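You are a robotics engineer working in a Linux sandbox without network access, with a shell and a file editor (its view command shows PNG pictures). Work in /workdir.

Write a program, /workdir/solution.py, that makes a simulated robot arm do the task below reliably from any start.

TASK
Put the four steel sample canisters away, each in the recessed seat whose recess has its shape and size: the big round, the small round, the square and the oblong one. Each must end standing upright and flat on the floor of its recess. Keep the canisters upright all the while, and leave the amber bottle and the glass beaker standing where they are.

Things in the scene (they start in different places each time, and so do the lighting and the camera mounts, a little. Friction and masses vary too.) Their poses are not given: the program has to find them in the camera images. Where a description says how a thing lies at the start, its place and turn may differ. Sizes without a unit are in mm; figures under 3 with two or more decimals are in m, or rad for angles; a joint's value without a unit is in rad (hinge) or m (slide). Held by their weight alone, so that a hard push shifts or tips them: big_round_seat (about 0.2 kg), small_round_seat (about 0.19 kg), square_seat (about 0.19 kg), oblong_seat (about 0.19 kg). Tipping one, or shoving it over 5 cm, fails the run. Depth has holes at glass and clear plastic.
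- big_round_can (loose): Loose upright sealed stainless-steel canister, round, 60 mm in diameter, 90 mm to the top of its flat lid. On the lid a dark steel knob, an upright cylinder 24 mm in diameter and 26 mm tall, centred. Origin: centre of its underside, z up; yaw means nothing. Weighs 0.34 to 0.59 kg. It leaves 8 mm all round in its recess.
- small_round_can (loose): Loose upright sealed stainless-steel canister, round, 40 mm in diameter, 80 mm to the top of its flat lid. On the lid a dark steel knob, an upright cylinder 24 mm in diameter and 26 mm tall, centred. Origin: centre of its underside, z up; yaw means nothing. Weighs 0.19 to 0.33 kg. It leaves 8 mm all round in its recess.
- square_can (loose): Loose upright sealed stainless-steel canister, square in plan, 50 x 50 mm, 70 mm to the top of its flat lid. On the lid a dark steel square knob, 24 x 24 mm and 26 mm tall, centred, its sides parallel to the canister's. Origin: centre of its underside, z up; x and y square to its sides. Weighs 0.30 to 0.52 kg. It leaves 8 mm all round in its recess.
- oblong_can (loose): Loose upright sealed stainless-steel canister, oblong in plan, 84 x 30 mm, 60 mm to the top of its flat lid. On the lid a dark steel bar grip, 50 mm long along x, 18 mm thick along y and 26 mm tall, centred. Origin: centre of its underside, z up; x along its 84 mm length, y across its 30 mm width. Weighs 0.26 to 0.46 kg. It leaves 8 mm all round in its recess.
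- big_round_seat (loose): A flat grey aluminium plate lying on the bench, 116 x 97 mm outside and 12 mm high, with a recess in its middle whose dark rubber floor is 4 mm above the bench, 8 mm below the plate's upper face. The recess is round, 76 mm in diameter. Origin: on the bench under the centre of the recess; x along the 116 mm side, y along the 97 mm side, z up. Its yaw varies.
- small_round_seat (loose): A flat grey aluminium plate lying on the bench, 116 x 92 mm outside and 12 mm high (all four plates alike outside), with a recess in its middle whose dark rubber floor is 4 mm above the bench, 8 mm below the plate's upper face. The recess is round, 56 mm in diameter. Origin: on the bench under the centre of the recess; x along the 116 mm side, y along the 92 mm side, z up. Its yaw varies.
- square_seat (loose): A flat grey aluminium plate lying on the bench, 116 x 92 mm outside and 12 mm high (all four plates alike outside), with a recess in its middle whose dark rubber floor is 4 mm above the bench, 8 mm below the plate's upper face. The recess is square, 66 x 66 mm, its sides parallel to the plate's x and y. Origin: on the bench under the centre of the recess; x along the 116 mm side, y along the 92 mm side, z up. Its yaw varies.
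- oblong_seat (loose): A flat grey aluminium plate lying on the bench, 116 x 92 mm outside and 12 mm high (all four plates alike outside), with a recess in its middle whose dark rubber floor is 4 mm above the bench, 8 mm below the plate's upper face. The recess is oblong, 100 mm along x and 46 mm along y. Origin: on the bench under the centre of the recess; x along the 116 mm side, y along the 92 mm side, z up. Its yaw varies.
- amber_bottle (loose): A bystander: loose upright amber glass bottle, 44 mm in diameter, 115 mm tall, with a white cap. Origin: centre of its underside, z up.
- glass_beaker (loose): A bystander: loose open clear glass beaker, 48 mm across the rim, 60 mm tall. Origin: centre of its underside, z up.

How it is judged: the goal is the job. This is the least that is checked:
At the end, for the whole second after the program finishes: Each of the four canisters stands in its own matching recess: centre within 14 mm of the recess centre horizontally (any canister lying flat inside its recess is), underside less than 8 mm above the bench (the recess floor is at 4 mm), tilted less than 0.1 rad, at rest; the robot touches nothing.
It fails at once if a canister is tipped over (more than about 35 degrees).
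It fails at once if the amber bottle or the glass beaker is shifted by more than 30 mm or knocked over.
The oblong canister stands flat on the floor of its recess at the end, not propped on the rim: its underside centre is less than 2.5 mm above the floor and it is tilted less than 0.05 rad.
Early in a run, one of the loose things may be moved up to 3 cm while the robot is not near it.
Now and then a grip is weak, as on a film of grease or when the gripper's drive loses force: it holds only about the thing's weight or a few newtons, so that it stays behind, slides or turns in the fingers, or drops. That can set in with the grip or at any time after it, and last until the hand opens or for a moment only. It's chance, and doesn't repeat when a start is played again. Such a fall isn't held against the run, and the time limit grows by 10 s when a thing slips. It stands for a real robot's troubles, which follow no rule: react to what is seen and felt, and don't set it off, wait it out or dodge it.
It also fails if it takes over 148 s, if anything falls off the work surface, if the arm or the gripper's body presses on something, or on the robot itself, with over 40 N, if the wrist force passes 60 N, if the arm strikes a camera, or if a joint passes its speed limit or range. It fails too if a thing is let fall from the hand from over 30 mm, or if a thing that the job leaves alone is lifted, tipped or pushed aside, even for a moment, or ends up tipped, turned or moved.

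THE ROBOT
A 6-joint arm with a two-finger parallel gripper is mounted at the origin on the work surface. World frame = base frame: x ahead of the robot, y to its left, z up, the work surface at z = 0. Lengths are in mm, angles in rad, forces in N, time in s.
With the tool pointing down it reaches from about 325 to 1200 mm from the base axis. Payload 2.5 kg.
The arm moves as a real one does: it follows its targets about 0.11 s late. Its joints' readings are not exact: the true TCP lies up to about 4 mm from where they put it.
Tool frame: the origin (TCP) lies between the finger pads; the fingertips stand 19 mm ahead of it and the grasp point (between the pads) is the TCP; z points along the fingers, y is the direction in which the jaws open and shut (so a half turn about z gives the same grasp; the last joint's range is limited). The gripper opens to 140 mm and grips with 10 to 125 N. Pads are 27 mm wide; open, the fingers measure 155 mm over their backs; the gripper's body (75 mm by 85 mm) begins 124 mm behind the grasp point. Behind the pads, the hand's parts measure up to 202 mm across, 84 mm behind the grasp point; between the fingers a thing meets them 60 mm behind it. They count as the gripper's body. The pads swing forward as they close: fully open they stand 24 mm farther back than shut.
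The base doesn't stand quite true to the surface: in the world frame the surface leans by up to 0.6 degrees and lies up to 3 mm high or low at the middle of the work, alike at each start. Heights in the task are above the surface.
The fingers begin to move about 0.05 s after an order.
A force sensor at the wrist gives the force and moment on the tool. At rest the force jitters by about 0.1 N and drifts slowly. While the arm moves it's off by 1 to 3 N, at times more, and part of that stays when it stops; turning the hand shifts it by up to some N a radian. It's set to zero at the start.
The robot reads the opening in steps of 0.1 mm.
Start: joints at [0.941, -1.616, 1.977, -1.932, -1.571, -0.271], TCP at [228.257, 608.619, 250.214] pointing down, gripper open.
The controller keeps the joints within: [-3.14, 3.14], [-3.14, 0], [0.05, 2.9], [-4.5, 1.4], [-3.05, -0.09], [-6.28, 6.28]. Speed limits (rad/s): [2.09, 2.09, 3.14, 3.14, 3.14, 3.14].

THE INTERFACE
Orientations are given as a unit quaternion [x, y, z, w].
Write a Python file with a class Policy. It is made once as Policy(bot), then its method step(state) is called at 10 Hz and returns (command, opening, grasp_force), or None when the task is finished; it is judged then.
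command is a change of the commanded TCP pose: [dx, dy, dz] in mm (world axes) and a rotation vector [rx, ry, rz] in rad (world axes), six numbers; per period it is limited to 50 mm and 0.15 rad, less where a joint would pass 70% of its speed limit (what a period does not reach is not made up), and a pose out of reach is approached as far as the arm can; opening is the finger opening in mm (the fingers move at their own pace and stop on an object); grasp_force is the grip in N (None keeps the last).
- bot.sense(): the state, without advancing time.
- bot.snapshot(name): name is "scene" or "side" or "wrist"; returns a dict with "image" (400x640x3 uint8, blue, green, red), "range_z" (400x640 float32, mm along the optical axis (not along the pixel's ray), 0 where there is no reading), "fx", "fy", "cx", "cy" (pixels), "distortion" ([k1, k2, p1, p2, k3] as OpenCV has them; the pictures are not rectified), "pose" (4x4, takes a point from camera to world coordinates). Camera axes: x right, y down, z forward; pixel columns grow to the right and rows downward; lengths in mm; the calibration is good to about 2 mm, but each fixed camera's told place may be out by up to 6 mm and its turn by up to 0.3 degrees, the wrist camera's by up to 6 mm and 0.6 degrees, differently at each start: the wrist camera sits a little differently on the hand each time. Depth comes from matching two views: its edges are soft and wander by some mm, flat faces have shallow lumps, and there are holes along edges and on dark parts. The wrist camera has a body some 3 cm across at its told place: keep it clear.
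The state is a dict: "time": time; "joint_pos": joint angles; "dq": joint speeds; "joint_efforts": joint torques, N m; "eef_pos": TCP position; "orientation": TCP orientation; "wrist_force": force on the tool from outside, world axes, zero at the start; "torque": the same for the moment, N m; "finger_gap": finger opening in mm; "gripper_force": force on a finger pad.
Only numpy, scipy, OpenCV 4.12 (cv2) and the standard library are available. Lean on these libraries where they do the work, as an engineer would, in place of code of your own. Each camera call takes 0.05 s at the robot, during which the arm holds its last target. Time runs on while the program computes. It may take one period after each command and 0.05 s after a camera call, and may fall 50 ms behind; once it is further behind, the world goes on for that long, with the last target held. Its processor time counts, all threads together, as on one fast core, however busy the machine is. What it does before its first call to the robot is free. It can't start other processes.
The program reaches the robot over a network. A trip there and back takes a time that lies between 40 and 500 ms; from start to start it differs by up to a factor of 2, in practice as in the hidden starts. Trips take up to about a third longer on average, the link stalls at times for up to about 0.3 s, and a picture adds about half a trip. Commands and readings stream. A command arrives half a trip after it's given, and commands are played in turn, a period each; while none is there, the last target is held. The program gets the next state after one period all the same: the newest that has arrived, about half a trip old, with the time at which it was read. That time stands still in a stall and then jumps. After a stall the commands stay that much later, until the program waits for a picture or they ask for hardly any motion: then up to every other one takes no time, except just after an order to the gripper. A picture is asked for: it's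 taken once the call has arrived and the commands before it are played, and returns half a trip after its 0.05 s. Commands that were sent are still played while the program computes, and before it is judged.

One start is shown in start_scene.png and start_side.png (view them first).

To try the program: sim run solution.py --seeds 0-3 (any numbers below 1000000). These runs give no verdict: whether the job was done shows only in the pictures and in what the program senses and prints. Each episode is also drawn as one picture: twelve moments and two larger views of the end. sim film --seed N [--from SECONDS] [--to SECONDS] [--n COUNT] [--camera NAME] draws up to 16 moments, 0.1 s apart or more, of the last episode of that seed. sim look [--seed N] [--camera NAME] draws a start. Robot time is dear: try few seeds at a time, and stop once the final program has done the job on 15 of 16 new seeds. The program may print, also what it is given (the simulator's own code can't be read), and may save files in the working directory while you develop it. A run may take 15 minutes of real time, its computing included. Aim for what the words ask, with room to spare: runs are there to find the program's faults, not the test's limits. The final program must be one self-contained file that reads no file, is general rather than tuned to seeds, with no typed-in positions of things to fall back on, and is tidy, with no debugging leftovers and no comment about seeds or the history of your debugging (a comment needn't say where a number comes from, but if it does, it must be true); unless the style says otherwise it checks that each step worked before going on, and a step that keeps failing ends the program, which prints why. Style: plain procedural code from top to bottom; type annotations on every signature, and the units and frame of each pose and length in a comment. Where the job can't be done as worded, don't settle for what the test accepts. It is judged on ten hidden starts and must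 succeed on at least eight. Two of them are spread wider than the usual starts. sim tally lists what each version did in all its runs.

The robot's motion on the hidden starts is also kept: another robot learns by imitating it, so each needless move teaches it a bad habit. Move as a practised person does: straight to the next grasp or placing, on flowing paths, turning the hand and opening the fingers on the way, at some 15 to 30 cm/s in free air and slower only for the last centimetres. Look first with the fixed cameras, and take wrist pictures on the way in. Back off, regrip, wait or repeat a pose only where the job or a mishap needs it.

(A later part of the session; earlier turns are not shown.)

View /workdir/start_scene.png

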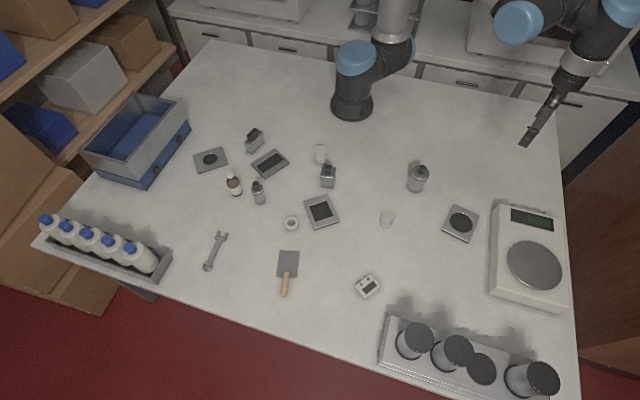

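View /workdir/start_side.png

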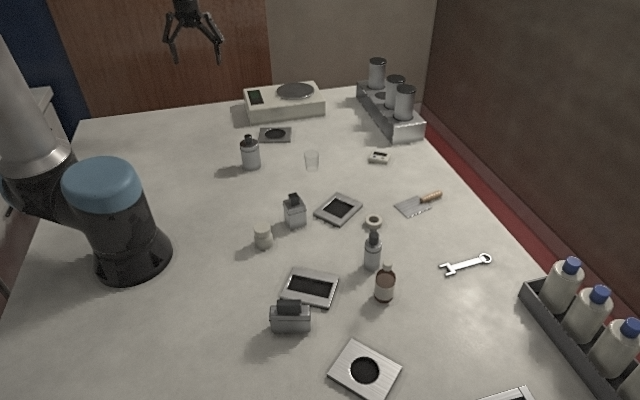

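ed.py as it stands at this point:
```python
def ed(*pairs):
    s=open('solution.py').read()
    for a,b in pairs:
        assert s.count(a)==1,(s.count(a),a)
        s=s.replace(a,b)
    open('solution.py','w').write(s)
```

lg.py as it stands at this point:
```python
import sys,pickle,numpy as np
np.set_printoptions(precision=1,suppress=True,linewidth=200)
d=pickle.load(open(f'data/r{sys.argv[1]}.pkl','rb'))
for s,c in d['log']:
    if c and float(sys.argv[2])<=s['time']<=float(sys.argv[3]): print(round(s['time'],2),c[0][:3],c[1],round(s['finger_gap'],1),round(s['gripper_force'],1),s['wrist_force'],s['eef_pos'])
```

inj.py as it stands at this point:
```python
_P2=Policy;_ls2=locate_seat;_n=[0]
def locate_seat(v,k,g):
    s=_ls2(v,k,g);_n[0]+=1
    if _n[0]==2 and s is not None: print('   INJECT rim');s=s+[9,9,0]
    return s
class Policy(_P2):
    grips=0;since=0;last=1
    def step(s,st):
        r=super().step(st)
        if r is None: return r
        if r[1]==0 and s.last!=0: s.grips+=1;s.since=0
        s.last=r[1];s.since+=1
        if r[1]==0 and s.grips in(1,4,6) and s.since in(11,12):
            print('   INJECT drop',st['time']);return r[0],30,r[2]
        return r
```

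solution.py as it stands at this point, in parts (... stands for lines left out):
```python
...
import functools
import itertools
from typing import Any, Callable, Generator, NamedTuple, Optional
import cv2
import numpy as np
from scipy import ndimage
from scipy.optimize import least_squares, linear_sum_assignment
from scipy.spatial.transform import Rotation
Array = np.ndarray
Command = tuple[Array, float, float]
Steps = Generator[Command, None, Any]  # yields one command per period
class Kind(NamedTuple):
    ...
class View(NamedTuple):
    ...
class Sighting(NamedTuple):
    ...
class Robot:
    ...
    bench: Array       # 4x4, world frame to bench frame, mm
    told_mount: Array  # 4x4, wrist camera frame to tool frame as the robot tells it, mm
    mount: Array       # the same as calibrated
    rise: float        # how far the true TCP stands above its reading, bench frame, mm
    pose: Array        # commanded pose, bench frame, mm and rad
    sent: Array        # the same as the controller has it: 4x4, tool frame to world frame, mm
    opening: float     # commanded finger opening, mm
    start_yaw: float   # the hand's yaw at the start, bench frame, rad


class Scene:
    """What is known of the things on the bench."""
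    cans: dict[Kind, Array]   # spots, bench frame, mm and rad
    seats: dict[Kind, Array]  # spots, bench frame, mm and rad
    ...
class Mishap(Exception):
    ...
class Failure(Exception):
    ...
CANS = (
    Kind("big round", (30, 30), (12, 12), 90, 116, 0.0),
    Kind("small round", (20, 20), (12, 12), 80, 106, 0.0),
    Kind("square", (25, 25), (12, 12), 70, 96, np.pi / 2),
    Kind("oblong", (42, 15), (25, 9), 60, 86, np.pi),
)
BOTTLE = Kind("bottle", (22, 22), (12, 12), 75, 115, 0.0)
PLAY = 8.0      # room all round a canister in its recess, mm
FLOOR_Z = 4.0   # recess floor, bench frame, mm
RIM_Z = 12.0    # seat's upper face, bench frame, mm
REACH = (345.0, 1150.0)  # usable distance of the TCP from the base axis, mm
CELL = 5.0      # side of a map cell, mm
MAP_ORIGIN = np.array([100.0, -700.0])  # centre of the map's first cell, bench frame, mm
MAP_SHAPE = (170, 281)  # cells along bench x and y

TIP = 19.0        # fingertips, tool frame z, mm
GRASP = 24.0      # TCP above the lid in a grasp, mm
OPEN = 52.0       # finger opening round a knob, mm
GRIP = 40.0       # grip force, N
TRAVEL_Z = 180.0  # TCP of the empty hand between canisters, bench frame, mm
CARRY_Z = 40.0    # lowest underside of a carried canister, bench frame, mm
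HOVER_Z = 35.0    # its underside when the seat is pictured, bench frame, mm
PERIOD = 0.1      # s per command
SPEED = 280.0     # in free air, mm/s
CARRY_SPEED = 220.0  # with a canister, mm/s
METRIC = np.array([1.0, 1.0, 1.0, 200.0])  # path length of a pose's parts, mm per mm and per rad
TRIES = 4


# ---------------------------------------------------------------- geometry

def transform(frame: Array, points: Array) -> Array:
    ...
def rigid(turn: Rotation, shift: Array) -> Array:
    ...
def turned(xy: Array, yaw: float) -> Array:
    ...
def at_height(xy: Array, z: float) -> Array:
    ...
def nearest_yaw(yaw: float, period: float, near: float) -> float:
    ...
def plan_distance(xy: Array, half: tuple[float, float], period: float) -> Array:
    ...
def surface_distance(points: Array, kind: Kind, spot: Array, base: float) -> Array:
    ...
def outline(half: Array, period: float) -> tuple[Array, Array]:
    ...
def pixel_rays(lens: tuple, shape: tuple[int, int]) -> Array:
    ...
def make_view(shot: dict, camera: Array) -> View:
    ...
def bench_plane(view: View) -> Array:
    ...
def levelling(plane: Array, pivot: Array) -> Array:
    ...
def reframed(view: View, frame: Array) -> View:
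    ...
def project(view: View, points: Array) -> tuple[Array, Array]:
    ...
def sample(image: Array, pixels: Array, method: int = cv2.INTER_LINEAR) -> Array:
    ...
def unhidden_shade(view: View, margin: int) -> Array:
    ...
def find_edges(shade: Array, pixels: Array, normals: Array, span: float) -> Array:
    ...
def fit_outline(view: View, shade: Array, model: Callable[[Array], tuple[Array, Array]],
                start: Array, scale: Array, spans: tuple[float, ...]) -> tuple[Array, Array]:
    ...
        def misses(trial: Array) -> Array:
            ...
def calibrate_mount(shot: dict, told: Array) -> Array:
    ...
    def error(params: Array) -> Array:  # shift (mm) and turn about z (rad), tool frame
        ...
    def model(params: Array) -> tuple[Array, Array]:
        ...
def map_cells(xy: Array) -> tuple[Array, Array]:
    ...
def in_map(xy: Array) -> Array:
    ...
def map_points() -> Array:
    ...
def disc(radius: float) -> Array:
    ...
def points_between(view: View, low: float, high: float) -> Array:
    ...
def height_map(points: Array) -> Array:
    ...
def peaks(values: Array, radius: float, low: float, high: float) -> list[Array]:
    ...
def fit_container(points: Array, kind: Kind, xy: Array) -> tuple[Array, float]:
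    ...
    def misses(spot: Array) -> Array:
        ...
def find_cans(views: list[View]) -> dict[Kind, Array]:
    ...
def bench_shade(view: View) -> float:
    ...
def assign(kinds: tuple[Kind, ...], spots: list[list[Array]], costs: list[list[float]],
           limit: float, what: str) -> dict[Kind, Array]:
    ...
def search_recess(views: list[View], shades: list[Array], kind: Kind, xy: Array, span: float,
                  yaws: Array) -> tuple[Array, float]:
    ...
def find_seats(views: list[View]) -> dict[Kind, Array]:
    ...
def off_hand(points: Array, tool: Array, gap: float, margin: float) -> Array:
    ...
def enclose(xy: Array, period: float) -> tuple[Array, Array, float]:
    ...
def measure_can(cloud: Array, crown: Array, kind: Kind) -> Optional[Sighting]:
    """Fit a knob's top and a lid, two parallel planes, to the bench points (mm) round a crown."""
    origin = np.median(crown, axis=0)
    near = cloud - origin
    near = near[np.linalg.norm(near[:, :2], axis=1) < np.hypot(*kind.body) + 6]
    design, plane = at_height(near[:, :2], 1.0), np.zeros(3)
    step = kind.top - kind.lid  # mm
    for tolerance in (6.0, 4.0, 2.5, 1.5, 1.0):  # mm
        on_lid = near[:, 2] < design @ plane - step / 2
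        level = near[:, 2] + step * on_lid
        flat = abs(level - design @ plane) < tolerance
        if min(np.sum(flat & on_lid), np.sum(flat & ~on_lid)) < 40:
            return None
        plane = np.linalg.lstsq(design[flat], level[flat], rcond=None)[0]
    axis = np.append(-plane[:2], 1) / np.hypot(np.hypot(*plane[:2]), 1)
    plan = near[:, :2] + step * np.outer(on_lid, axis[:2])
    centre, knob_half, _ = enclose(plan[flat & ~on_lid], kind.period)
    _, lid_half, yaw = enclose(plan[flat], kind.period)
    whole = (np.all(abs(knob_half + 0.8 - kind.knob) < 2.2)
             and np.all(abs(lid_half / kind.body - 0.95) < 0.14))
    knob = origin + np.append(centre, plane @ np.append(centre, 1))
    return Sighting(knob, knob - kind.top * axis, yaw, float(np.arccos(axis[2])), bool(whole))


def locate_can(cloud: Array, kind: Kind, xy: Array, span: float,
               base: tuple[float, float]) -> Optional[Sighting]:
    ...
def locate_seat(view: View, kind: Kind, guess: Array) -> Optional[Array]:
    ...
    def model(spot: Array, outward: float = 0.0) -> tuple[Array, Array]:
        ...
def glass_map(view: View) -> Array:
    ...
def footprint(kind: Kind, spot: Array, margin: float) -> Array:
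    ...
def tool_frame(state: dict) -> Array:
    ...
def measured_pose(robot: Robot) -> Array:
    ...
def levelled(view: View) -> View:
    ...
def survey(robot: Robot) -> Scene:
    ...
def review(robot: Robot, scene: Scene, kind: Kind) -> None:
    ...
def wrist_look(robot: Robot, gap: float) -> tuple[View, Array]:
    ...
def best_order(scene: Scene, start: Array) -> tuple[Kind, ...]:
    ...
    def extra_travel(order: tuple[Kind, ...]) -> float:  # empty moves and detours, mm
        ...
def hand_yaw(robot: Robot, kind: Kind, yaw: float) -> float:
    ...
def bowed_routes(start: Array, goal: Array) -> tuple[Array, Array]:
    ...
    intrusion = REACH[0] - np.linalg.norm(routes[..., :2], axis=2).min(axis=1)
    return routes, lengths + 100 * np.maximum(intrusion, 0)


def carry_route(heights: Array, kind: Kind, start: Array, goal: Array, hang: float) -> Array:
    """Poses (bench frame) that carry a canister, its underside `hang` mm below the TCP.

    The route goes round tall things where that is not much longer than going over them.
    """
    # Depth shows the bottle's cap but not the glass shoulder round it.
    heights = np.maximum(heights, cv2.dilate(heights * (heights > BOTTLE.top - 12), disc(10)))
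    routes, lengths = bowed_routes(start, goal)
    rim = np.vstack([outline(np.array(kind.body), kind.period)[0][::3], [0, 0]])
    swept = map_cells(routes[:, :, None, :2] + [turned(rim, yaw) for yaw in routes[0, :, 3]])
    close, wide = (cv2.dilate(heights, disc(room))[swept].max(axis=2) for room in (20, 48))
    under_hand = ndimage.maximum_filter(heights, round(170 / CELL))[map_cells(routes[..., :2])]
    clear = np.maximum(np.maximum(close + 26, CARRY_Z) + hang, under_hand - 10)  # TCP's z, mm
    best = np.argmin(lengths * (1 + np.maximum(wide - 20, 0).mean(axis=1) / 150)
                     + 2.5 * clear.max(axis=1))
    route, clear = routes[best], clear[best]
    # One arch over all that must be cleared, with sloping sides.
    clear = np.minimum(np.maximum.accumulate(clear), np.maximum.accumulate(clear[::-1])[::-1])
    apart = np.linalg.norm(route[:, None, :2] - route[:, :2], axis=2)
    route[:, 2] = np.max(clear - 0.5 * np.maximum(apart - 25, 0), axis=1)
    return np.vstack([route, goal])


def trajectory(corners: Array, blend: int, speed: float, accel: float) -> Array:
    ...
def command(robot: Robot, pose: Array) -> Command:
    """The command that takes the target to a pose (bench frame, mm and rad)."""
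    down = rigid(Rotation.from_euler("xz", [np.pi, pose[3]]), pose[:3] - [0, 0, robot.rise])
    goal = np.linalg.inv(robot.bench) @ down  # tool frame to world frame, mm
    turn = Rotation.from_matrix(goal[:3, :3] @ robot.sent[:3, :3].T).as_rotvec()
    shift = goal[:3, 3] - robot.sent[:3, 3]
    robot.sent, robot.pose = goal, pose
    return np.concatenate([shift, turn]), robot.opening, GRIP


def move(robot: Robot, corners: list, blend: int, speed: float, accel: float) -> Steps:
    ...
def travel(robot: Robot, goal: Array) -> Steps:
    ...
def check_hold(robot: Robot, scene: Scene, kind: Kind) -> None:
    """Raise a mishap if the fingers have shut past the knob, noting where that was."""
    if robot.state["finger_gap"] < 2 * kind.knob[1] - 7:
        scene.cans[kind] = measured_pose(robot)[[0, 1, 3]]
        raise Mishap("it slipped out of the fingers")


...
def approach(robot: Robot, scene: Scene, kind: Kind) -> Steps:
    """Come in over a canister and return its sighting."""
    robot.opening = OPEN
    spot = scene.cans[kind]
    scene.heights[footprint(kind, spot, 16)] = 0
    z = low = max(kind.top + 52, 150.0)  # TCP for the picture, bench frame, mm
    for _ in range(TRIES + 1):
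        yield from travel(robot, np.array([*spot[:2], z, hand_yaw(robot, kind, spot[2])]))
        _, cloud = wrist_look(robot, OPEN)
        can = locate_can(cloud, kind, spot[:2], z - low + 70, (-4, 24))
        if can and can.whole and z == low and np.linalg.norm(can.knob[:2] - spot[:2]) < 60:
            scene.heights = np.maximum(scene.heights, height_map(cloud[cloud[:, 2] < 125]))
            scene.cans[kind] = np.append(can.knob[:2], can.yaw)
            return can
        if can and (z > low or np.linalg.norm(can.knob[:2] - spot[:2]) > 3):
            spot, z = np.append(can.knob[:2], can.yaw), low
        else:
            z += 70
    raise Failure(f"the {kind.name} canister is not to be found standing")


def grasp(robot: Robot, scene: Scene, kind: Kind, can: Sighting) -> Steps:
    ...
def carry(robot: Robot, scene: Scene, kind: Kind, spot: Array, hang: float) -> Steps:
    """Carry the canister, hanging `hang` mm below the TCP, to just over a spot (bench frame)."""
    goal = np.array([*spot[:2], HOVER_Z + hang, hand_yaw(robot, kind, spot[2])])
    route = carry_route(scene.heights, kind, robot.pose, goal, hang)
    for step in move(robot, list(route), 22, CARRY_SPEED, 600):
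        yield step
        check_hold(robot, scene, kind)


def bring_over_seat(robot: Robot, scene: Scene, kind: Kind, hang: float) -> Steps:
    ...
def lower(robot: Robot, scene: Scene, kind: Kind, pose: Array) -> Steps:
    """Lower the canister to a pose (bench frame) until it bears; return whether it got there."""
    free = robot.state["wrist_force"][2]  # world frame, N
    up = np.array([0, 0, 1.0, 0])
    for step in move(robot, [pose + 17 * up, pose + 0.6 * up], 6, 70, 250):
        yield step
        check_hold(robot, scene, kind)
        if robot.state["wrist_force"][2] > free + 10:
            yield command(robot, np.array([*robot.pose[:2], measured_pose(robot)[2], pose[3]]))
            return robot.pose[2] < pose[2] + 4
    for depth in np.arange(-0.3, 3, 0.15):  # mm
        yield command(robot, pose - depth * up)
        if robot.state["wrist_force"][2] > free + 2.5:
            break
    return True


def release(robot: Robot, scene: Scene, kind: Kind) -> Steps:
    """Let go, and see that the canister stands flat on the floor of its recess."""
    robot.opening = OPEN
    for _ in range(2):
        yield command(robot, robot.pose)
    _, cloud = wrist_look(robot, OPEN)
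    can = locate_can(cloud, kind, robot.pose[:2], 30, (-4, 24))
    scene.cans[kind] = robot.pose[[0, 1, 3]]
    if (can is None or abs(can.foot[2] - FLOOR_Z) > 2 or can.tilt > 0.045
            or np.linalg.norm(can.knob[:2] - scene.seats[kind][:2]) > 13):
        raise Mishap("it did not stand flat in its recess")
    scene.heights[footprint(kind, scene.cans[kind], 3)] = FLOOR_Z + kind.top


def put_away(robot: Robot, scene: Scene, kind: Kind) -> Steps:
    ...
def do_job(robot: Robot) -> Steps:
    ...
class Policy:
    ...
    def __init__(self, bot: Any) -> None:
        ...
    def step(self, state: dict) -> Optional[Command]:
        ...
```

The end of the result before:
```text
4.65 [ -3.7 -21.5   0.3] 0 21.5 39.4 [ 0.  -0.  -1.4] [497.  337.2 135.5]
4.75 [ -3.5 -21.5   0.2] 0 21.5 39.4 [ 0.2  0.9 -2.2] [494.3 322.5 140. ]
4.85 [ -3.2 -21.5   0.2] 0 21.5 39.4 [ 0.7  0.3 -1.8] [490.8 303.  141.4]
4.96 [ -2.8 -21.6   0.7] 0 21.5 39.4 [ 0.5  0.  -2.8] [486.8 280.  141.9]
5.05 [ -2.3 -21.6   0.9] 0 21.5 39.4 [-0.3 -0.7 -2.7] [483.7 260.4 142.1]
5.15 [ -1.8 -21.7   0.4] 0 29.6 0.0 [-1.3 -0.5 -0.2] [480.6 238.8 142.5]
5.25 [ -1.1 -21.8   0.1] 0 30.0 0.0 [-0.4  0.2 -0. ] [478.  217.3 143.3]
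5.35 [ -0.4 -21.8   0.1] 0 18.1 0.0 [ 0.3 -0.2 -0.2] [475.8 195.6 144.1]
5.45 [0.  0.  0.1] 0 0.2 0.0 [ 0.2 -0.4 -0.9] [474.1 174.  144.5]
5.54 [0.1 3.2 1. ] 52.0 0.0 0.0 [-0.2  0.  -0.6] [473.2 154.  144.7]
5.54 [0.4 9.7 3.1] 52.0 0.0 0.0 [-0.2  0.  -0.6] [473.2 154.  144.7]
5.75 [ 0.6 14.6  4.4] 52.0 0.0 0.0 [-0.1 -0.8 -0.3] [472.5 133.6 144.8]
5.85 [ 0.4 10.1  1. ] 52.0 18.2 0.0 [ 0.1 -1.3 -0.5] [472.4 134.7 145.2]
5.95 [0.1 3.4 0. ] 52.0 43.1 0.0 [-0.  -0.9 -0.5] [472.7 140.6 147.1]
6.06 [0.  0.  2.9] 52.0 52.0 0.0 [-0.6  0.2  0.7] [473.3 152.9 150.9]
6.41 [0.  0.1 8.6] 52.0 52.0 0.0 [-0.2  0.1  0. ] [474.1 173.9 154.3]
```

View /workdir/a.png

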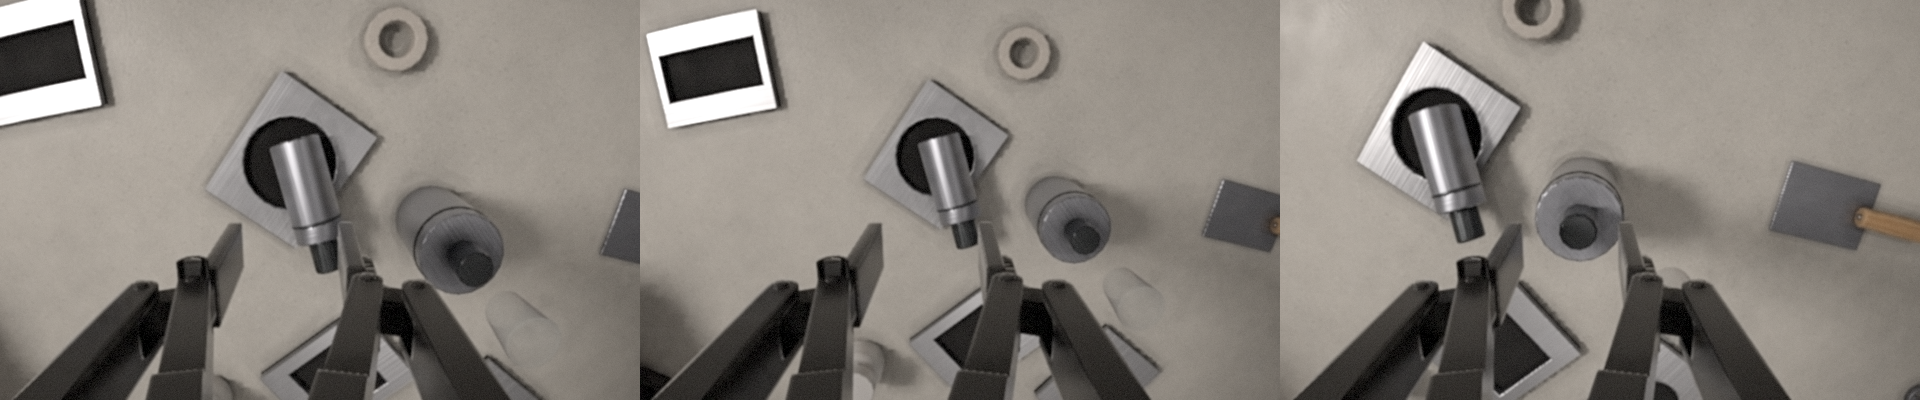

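```bash
cd /workdir; python3 - <<'E'
from ed import ed
ed(("GRASP = 24.0 ","GRASP = 27.0 "),
('''GRIP = 40.0       # grip force, N
''','''GRIP = 40.0       # grip force for carrying, N
EASY_GRIP = 15.0  # for setting down, so that the knob slides if the canister meets something, N
'''),
('''    start_yaw: float ''','''    grip: float        # commanded grip force, N
    start_yaw: float '''),
("robot.opening, GRIP\n","robot.opening, robot.grip\n"),
('''    robot.opening = OPEN
    spot =''','''    robot.opening, robot.grip = OPEN, GRIP
    spot ='''),
('''    up = np.array([0, 0, 1.0, 0])
''','''    up = np.array([0, 0, 1.0, 0])
    robot.grip = EASY_GRIP
'''),
('''    route = carry_route(scene''','''    robot.grip = GRIP
    route = carry_route(scene'''),
('''    centre, knob_half, _ = enclose(plan[flat & ~on_lid], kind.period)
    _, lid_half, yaw = enclose(plan[flat], kind.period)
''','''    centre, knob_half, yaw = enclose(plan[flat & ~on_lid], kind.period)
    own = plan_distance(turned(plan - centre, -yaw), kind.body, kind.period) < 7
    _, lid_half, yaw = enclose(plan[flat & (own | ~on_lid)], kind.period)
'''),
('''        can = locate_can(cloud, kind, spot[:2], z - low + 70, (-4, 24))
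''','''        others = np.any([footprint(other, scene.cans[other], 3)
                         for other in CANS if other is not kind], axis=0)
        can = locate_can(cloud[~others[map_cells(cloud[:, :2])]], kind, spot[:2], z - low + 70, (-4, 24))
'''),
('''    best = np.argmin(lengths * (1 + np.maximum(wide - 20, 0).mean(axis=1) / 150)
                     + 2.5 * clear.max(axis=1))
''','''    crowding = np.maximum(wide - 20, 0) / 150 + 0.15 * (heights[swept].max(axis=2) > 0)
    best = np.argmin(lengths * (1 + crowding.mean(axis=1)) + 2.5 * clear.max(axis=1))
'''),
('''    The route goes round tall things where that is not much longer than going over them.
''','''    The route keeps to bare bench and away from tall things where that is not much longer.
'''),
("close + 26","close + 24"),("CARRY_Z = 40.0","CARRY_Z = 35.0"),("HOVER_Z = 35.0","HOVER_Z = 33.0"),
("CARRY_SPEED = 220.0","CARRY_SPEED = 200.0"),("list(route), 22,","list(route), 20,"),
('''        scene.cans[kind] = measured_pose(robot)[[0, 1, 3]]
''','''        # The fingers take about as long to shut as the hand lags behind its target.
        hand = measured_pose(robot)
        scene.cans[kind] = np.append(hand[:2] - 0.6 * (robot.pose[:2] - hand[:2]), hand[3])
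'''),
('''            yield command(robot, np.array([*robot.pose[:2], measured_pose(robot)[2], pose[3]]))
''','''            yield command(robot, np.array([*robot.pose[:2], measured_pose(robot)[2], robot.pose[3]]))
'''))
E
sed -i 's/s.grips in(1,4,6)/s.grips in(1,4)/' inj.py
cat solution.py wrap.py inj.py > dev_inj.py; sim run dev_inj.py --seeds 11-12 | sed 's/array//g'
```

```text
seed 11: ran (12.15 s, 0.24 s of it while the program computed)
  peaks (forces smoothed over 0.04 s; joint_speed as a share of its limit): {'wrist_N': 4.16, 'joint_speed': 0.3}
  printed:
    oblong (([3.67, 1.02]), -0.2, 0.003, True)
       INJECT drop 5.3667
       INJECT drop 5.475
    5.9 s, oblong canister: it slipped out of the fingers
    oblong None
    oblong None
    oblong None
    oblong None
    oblong None
    Stopped: the oblong canister is not to be found standing
    LOG 216550324
seed 12: stopped at 23.12 s: the force at the wrist passed 60 N (23.12 s, 0.27 s of it while the program computed)
  peaks (forces smoothed over 0.04 s; joint_speed as a share of its limit): {'wrist_N': 61.91, 'joint_speed': 0.39}
  printed:
    big round (([ 0.68, -8.56]), -0.0, 0.004, True)
    6.9 s, big round canister: it slipped out of the fingers
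    big round (([ 0.92, 10.9 ]), -0.1, 0.003, True)
       held (([-1.47, -2.56]), 33.9, 0.002, True)
       seat [ 1.33 -5.94 -0.01]
       rel  (([0.52, 0.43]), 3.9, 0.001, True)
    small round (([ 0.26, -6.16]), -0.0, 0.013, True)
       held (([-0.9 , -2.55]), 34.5, 0.001, False)
       seat [ 1.67 -1.52  0.01]
       INJECT rim
seed 11 drawn, picture: /workdir/pics/film_21_11.png
seed 12 drawn, picture: /workdir/pics/film_21_12.png
2 run
```

```bash
cd /workdir; sim film --seed 11 --from 5.3 --to 6.4 --n 12 --camera wrist; sim film --seed 12 --from 22.3 --to 23.1 --n 8 --camera wrist; ls -t pics | head -2 | tac | (read a; cp pics/$a a.png; read b; cp pics/$b b.png)
```

View /workdir/a.png

View /workdir/b.png

```text
picture: /workdir/pics/part_0_11.png
picture: /workdir/pics/part_1_12.png
```

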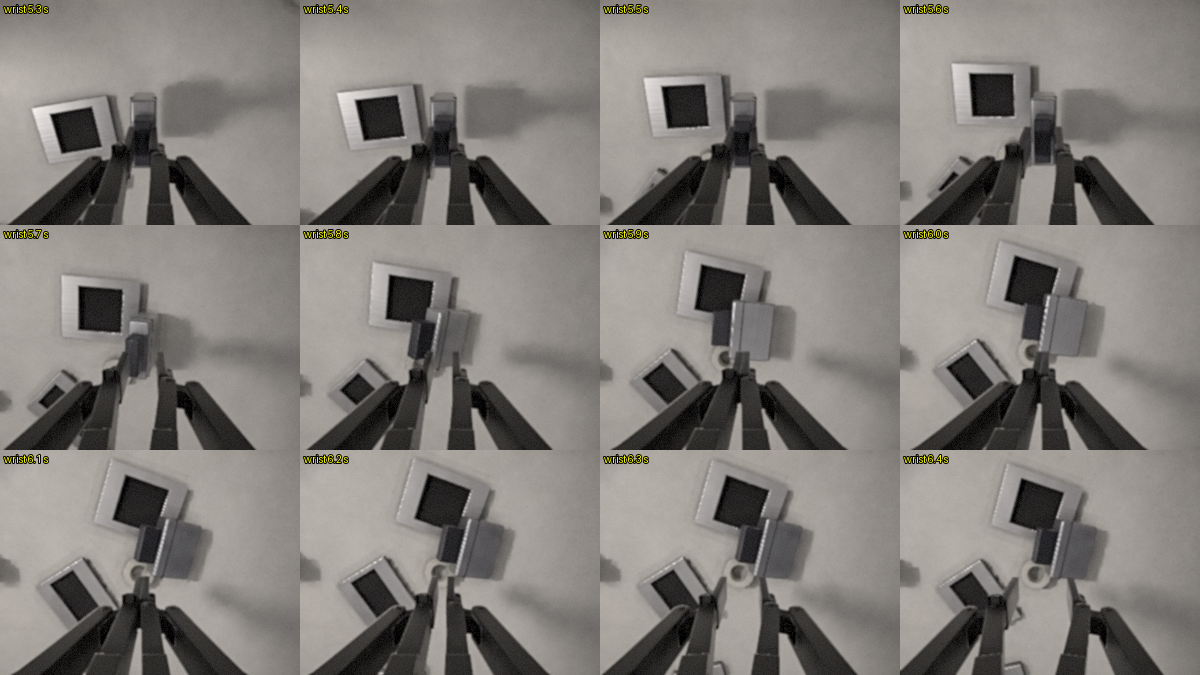

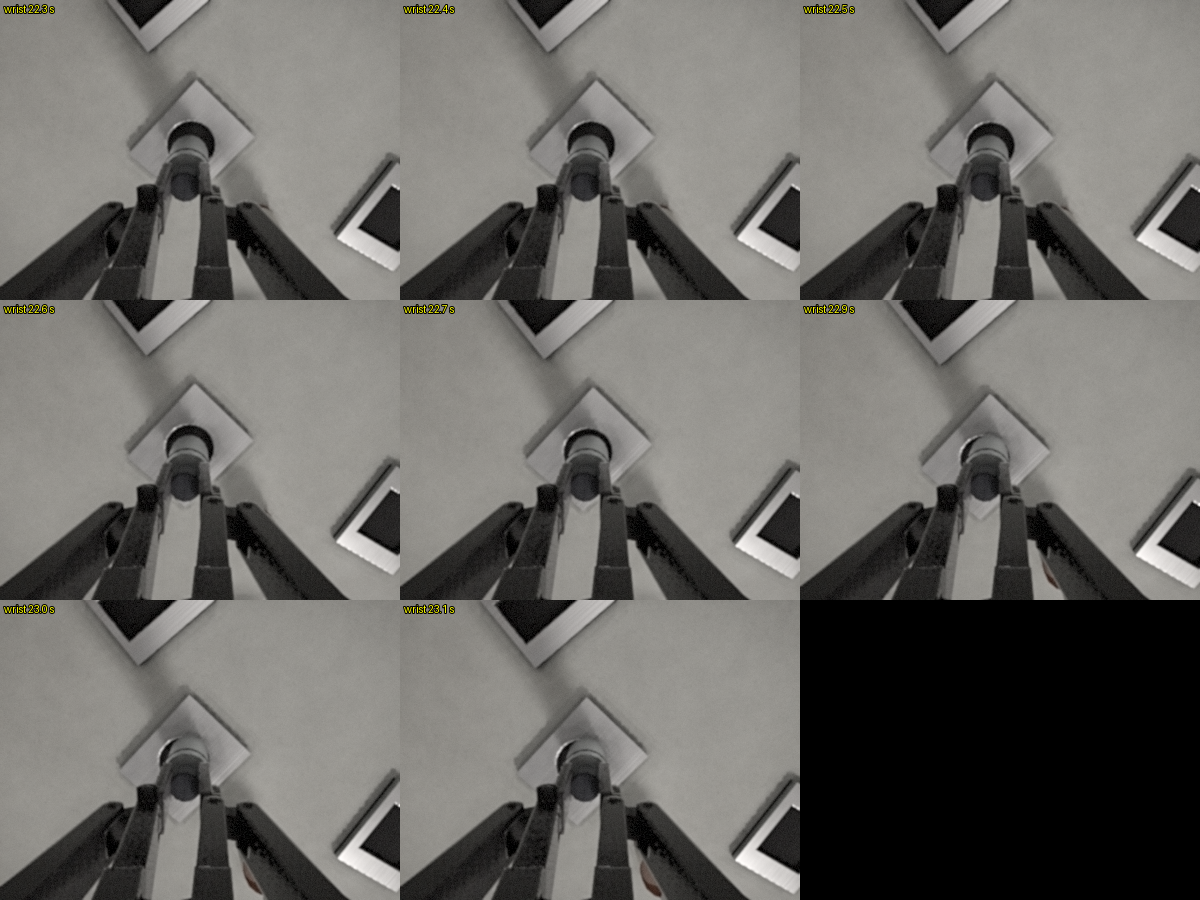

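```bash
cd /workdir; cat > inj.py <<'E'
_P2=Policy;_ls2=locate_seat;_n=[0]
def locate_seat(v,k,g):
    s=_ls2(v,k,g);_n[0]+=1
    if _n[0] in(1,3,5,7) and s is not None: print('   INJECT rim');s=s+[9,9,0]
    return s
class Policy(_P2):
    n=0
    def step(s,st):
        r=super().step(st)
        if r and r[2]<GRIP: s.n=4
        if s.n>0 and r and _n[0]%2:
            s.n-=1;print('     ',st['time'],r[0][:3],r[1:],round(st['finger_gap'],1),round(st['gripper_force'],1),st['wrist_force'],st['eef_pos'][2].round(1))
        return r
E
cat solution.py wrap.py inj.py > dev_inj.py; sim run dev_inj.py --seeds 12 | sed 's/array//g'
```

```text
seed 12: stopped at 9.86 s: the force at the wrist passed 60 N (9.86 s, 0.38 s of it while the program computed)
  peaks (forces smoothed over 0.04 s; joint_speed as a share of its limit): {'wrist_N': 61.64, 'joint_speed': 0.39}
  printed:
    big round (([ 1.19, -8.66]), -0.0, 0.003, True)
       held (([-1.32, -3.09]), 34.1, 0.003, True)
       seat [ 1.34 -5.91  0.  ]
       INJECT rim
          8.7083 [ 0.76  0.46 -0.73] (0, 15.0) 21.3 39.1 [ 0.14  1.1  -4.13] 155.8
          9.0583 [ 2.22  1.33 -2.13] (0, 15.0) 21.3 39.1 [-0.22  0.21 -4.05] 148.5
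          9.1583 [ 3.7   2.23 -3.57] (0, 15.0) 21.3 39.1 [-0.38 -0.06 -4.03] 148.5
          9.2583 [ 3.73  2.23 -4.82] (0, 15.0) 21.3 39.1 [-0.48 -0.25 -3.88] 147.9
          9.3583 [ 1.25  0.7  -6.26] (0, 15.0) 21.3 39.1 [-0.83 -0.25 -4.1 ] 146.1
          9.4583 [ 0.   -0.06 -5.6 ] (0, 15.0) 21.3 39.1 [-0.38 -0.07 -3.61] 143.0
          9.5583 [ 0.   -0.04 -3.35] (0, 15.0) 21.3 39.1 [ 0.68  0.3  -3.72] 138.6
          9.6583 [ 0.   -0.01 -1.15] (0, 15.0) 21.3 39.1 [ 0.33  0.44 -4.18] 132.9
          9.75 [-0.    0.07  6.5 ] (0, 15.0) 21.3 42.0 [-9.29 -4.21 26.26] 127.8
seed 12 drawn, picture: /workdir/pics/film_22_12.png
1 run
```

```bash
cd /workdir; python3 - <<'E'
from ed import ed
ed(('''GRIP = 40.0       # grip force for carrying, N
EASY_GRIP = 15.0  # for setting down, so that the knob slides if the canister meets something, N
''','''GRIP = 18.0       # N; low enough for the knob to slide if the canister is lowered onto something
'''),
('''    grip: float        # commanded grip force, N
''',''),
("robot.opening, robot.grip\n","robot.opening, GRIP\n"),
("robot.opening, robot.grip = OPEN, GRIP","robot.opening = OPEN"),
("    robot.grip = EASY_GRIP\n",""),("    robot.grip = GRIP\n",""))
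E
cat solution.py wrap.py inj.py > dev_inj.py; sim run dev_inj.py --seeds 12 | sed 's/array//g'
```

```text
seed 12: ran (51.99 s, 0.42 s of it while the program computed)
  peaks (forces smoothed over 0.04 s; joint_speed as a share of its limit): {'wrist_N': 53.53, 'joint_speed': 0.39}
  printed:
    big round (([ 1.19, -8.66]), -0.0, 0.003, True)
       held (([-1.43, -3.18]), 34.1, 0.003, True)
       seat [ 1.35 -5.93 -0.01]
       INJECT rim
       held (([0.52, 0.22]), 34.8, 0.019, True)
       seat None
       held (([1.11, 1.96]), 36.9, 0.02, True)
       seat [-8.95 -9.   -0.01]
       INJECT rim
       held (([ 0.35, -0.67]), 37.1, 0.031, True)
       seat [-9.02 -9.24  0.  ]
       rel  (([-2.94,  0.16]), 4.1, 0.009, True)
    small round (([-0.03, -6.25]), -0.0, 0.01, True)
    19.5 s, small round canister: it slipped out of the fingers
    small round (([ 6.54, 13.75]), -0.1, 0.011, True)
       held (([-1.  , -1.75]), 34.8, 0.004, False)
       seat [ 1.56 -1.67 -0.01]
       INJECT rim
       held (([0.89, 1.11]), 37.3, 0.024, False)
       seat [-8.67 -9.23 -0.03]
       rel  (([-0.92, -1.18]), 4.0, 0.013, True)
    square (([ 0.28, -9.86]), -0.1, 0.006, True)
       held (([-0.51, -1.83]), 35.1, 0.012, False)
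       seat [ 2.87 -7.91  0.02]
       INJECT rim
       held (([-1.74,  2.07]), 38.4, 0.014, False)
       seat [-9.4  -9.29 -0.01]
       rel  (([-2.85,  0.59]), 4.0, 0.006, True)
    oblong (([ 0.53, -8.51]), -0.0, 0.024, True)
       held (([ 1.81, -2.35]), 33.5, 0.01, False)
       seat [ 2.7  -7.62 -0.08]
       rel  (([-0.12,  0.05]), 3.9, 0.014, True)
    All four canisters stand in their recesses.
    LOG 217134526
seed 12 drawn, picture: /workdir/pics/film_23_12.png
1 run
```

```bash
cd /workdir; python3 lg.py 217134526 9.3 10.5; echo; python3 lg.py 217134526 18.2 19.7; echo;  python3 lg.py 217134526 21 23
```

```text
9.37 [ 1.2  0.6 -6.3] 0 22.6 17.7 [-0.8  0.  -4.3] [463.7   0.3 146.1]
9.47 [ 0.  -0.1 -5.5] 0 22.6 17.7 [-0.5 -0.  -3.6] [466.9   2.1 143. ]
9.56 [ 0.  -0.  -3.3] 0 22.6 17.7 [ 0.6  0.3 -3.7] [470.    3.8 138.9]
9.67 [ 0.  -0.  -1.1] 0 22.6 17.7 [ 0.2  0.3 -4.1] [472.2   5.  132.7]
9.76 [-0.   0.1  6.4] 0 22.6 19.9 [-8.1 -3.9 21.8] [472.6   5.2 127.6]
9.86 [-0.   0.   2.7] 0 22.7 22.8 [-12.   -5.5  41.9] [474.7   4.  125.9]
9.97 [-0.   0.1  7.9] 0 22.7 23.3 [-10.8  -4.8  36.2] [474.8   3.9 124.6]
10.07 [-0.3 -0.7  8.8] 0 22.6 19.3 [-1.4  0.2 -4.6] [473.4   5.  126.3]
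10.16 [-0.4 -1.   3.3] 0 22.6 19.2 [-0.3  0.2 -5.3] [472.7   5.4 129. ]
10.26 [-0.6 -1.8 -0.7] 0 22.6 19.2 [-0.1  0.3 -4.9] [472.6   5.4 135. ]
10.37 [-0.8 -2.   1.7] 0 22.6 19.2 [-0.4  0.1 -3.4] [472.6   4.9 143.6]

18.25 [ 0. -0. -0.] 32 52.0 0.0 [-0.3  0.  -0. ] [ 345.  -407.   121.6]
18.35 [0. 0. 0.] 25 52.0 0.0 [-0.3  0.1 -0.4] [ 345.  -406.9  114.3]
18.45 [0. 0. 0.] 22 47.9 0.0 [-0.3 -0.  -0.3] [ 345. -407.  111.]
18.55 [0. 0. 0.] 0 28.0 0.0 [-0.6 -0.   0.2] [ 345.  -407.1  110.3]
18.65 [-0.  0.  3.] 0 22.9 13.7 [-1.2  0.8  5.7] [ 345.  -407.1  110.2]
18.99 [-0.   0.1  8.9] 0 22.7 17.6 [-0.6  0.2  1.7] [ 345.1 -407.2  110.3]
19.09 [ 0.9  1.9 13.4] 0 22.9 13.9 [-0.4 -0.1 -1.2] [ 345.  -407.1  110.5]
19.18 [3.9 7.4 7.9] 0 22.9 13.0 [-0.5  0.4 -1.9] [ 344.9 -406.9  112.7]
19.29 [ 7.  14.   1.6] 0 22.9 10.0 [-0.2 -0.2 -1.7] [ 345.1 -406.6  120.7]
19.38 [ 8.1 18.1 -0.2] 0 19.0 0.0 [-0.8 -1.4  0.9] [ 345.9 -405.2  131.2]
19.48 [0. 0. 0.] 0 0.1 0.0 [-1.  -1.   1.3] [ 348.7 -400.4  139.8]
19.59 [-0.1 -0.2  3.3] 52.0 0.0 0.0 [-0.5 -0.9  0.4] [ 355.2 -387.5  144.3]
19.68 [-0.7 -1.4  9.8] 52.0 0.0 0.0 [0.6 2.6 0.7] [ 361.2 -374.5  144.8]

21.03 [  0.   -0.1 -11.5] 52.0 52.0 0.0 [-0.4  0.1  1.3] [ 341.3 -416.5  155.5]
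21.13 [ 0.  -0.1 -6.9] 52.0 52.0 0.0 [-0.8  1.   1.2] [ 343.6 -411.7  147.6]
21.24 [ 0.  -0.  -2.3] 52.0 52.0 0.0 [-0.2  0.4  0.4] [ 345.2 -408.7  135. ]
21.34 [ 0. -0. -0.] 32 52.0 0.0 [-1.1  0.3  0.6] [ 345.5 -407.8  123.3]
21.44 [0. 0. 0.] 25 52.0 0.0 [-0.3  0.4 -0.3] [ 345.5 -407.6  115.1]
21.54 [0. 0. 0.] 22 49.7 0.0 [-0.3 -0.  -0.4] [ 345.5 -407.6  111.2]
21.64 [0. 0. 0.] 0 29.9 0.0 [-0.4 -0.2  0.4] [ 345.5 -407.7  110.3]
21.74 [-0.  0.  3.] 0 23.3 7.4 [-1.5 -0.1  0.5] [ 345.5 -407.8  110.2]
22.09 [-0.   0.1  8.9] 0 22.7 17.5 [-0.5  0.2  1.3] [ 345.6 -407.9  110.2]
22.18 [ 0.9  1.9 13.4] 0 22.7 17.6 [-0.8  0.  -2.2] [ 345.5 -407.7  110.4]
22.29 [3.9 7.4 7.9] 0 22.7 17.6 [-0.4  0.2 -3.5] [ 345.4 -407.4  113. ]
22.39 [ 7.  14.   1.6] 0 22.7 17.6 [-0.7 -0.1 -3.1] [ 345.5 -407.1  120.5]
22.48 [ 8.  18.1 -0.2] 0 22.7 17.6 [-0.7 -1.2 -1.2] [ 346.4 -405.7  131. ]
22.59 [ 7.  18.6 -0.2] 0 22.7 17.6 [-1.1 -2.1 -0.8] [ 349.8 -399.7  140.7]
22.68 [ 6.  19.  -0.2] 0 22.7 17.6 [-0.7 -0.4 -1.6] [ 355.1 -389.2  144. ]
22.79 [ 4.9 19.3 -0.2] 0 22.7 17.6 [-0.2 -0.6 -1.5] [ 363.1 -371.5  144.7]
22.88 [ 4.  19.5 -0.2] 0 22.7 17.6 [ 0.4  0.  -1.6] [ 369.7 -354.7  144.5]
22.98 [ 3.  19.7 -0.2] 0 22.7 17.6 [ 0.7  0.1 -1.6] [ 376.  -335.8  144.4]
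```

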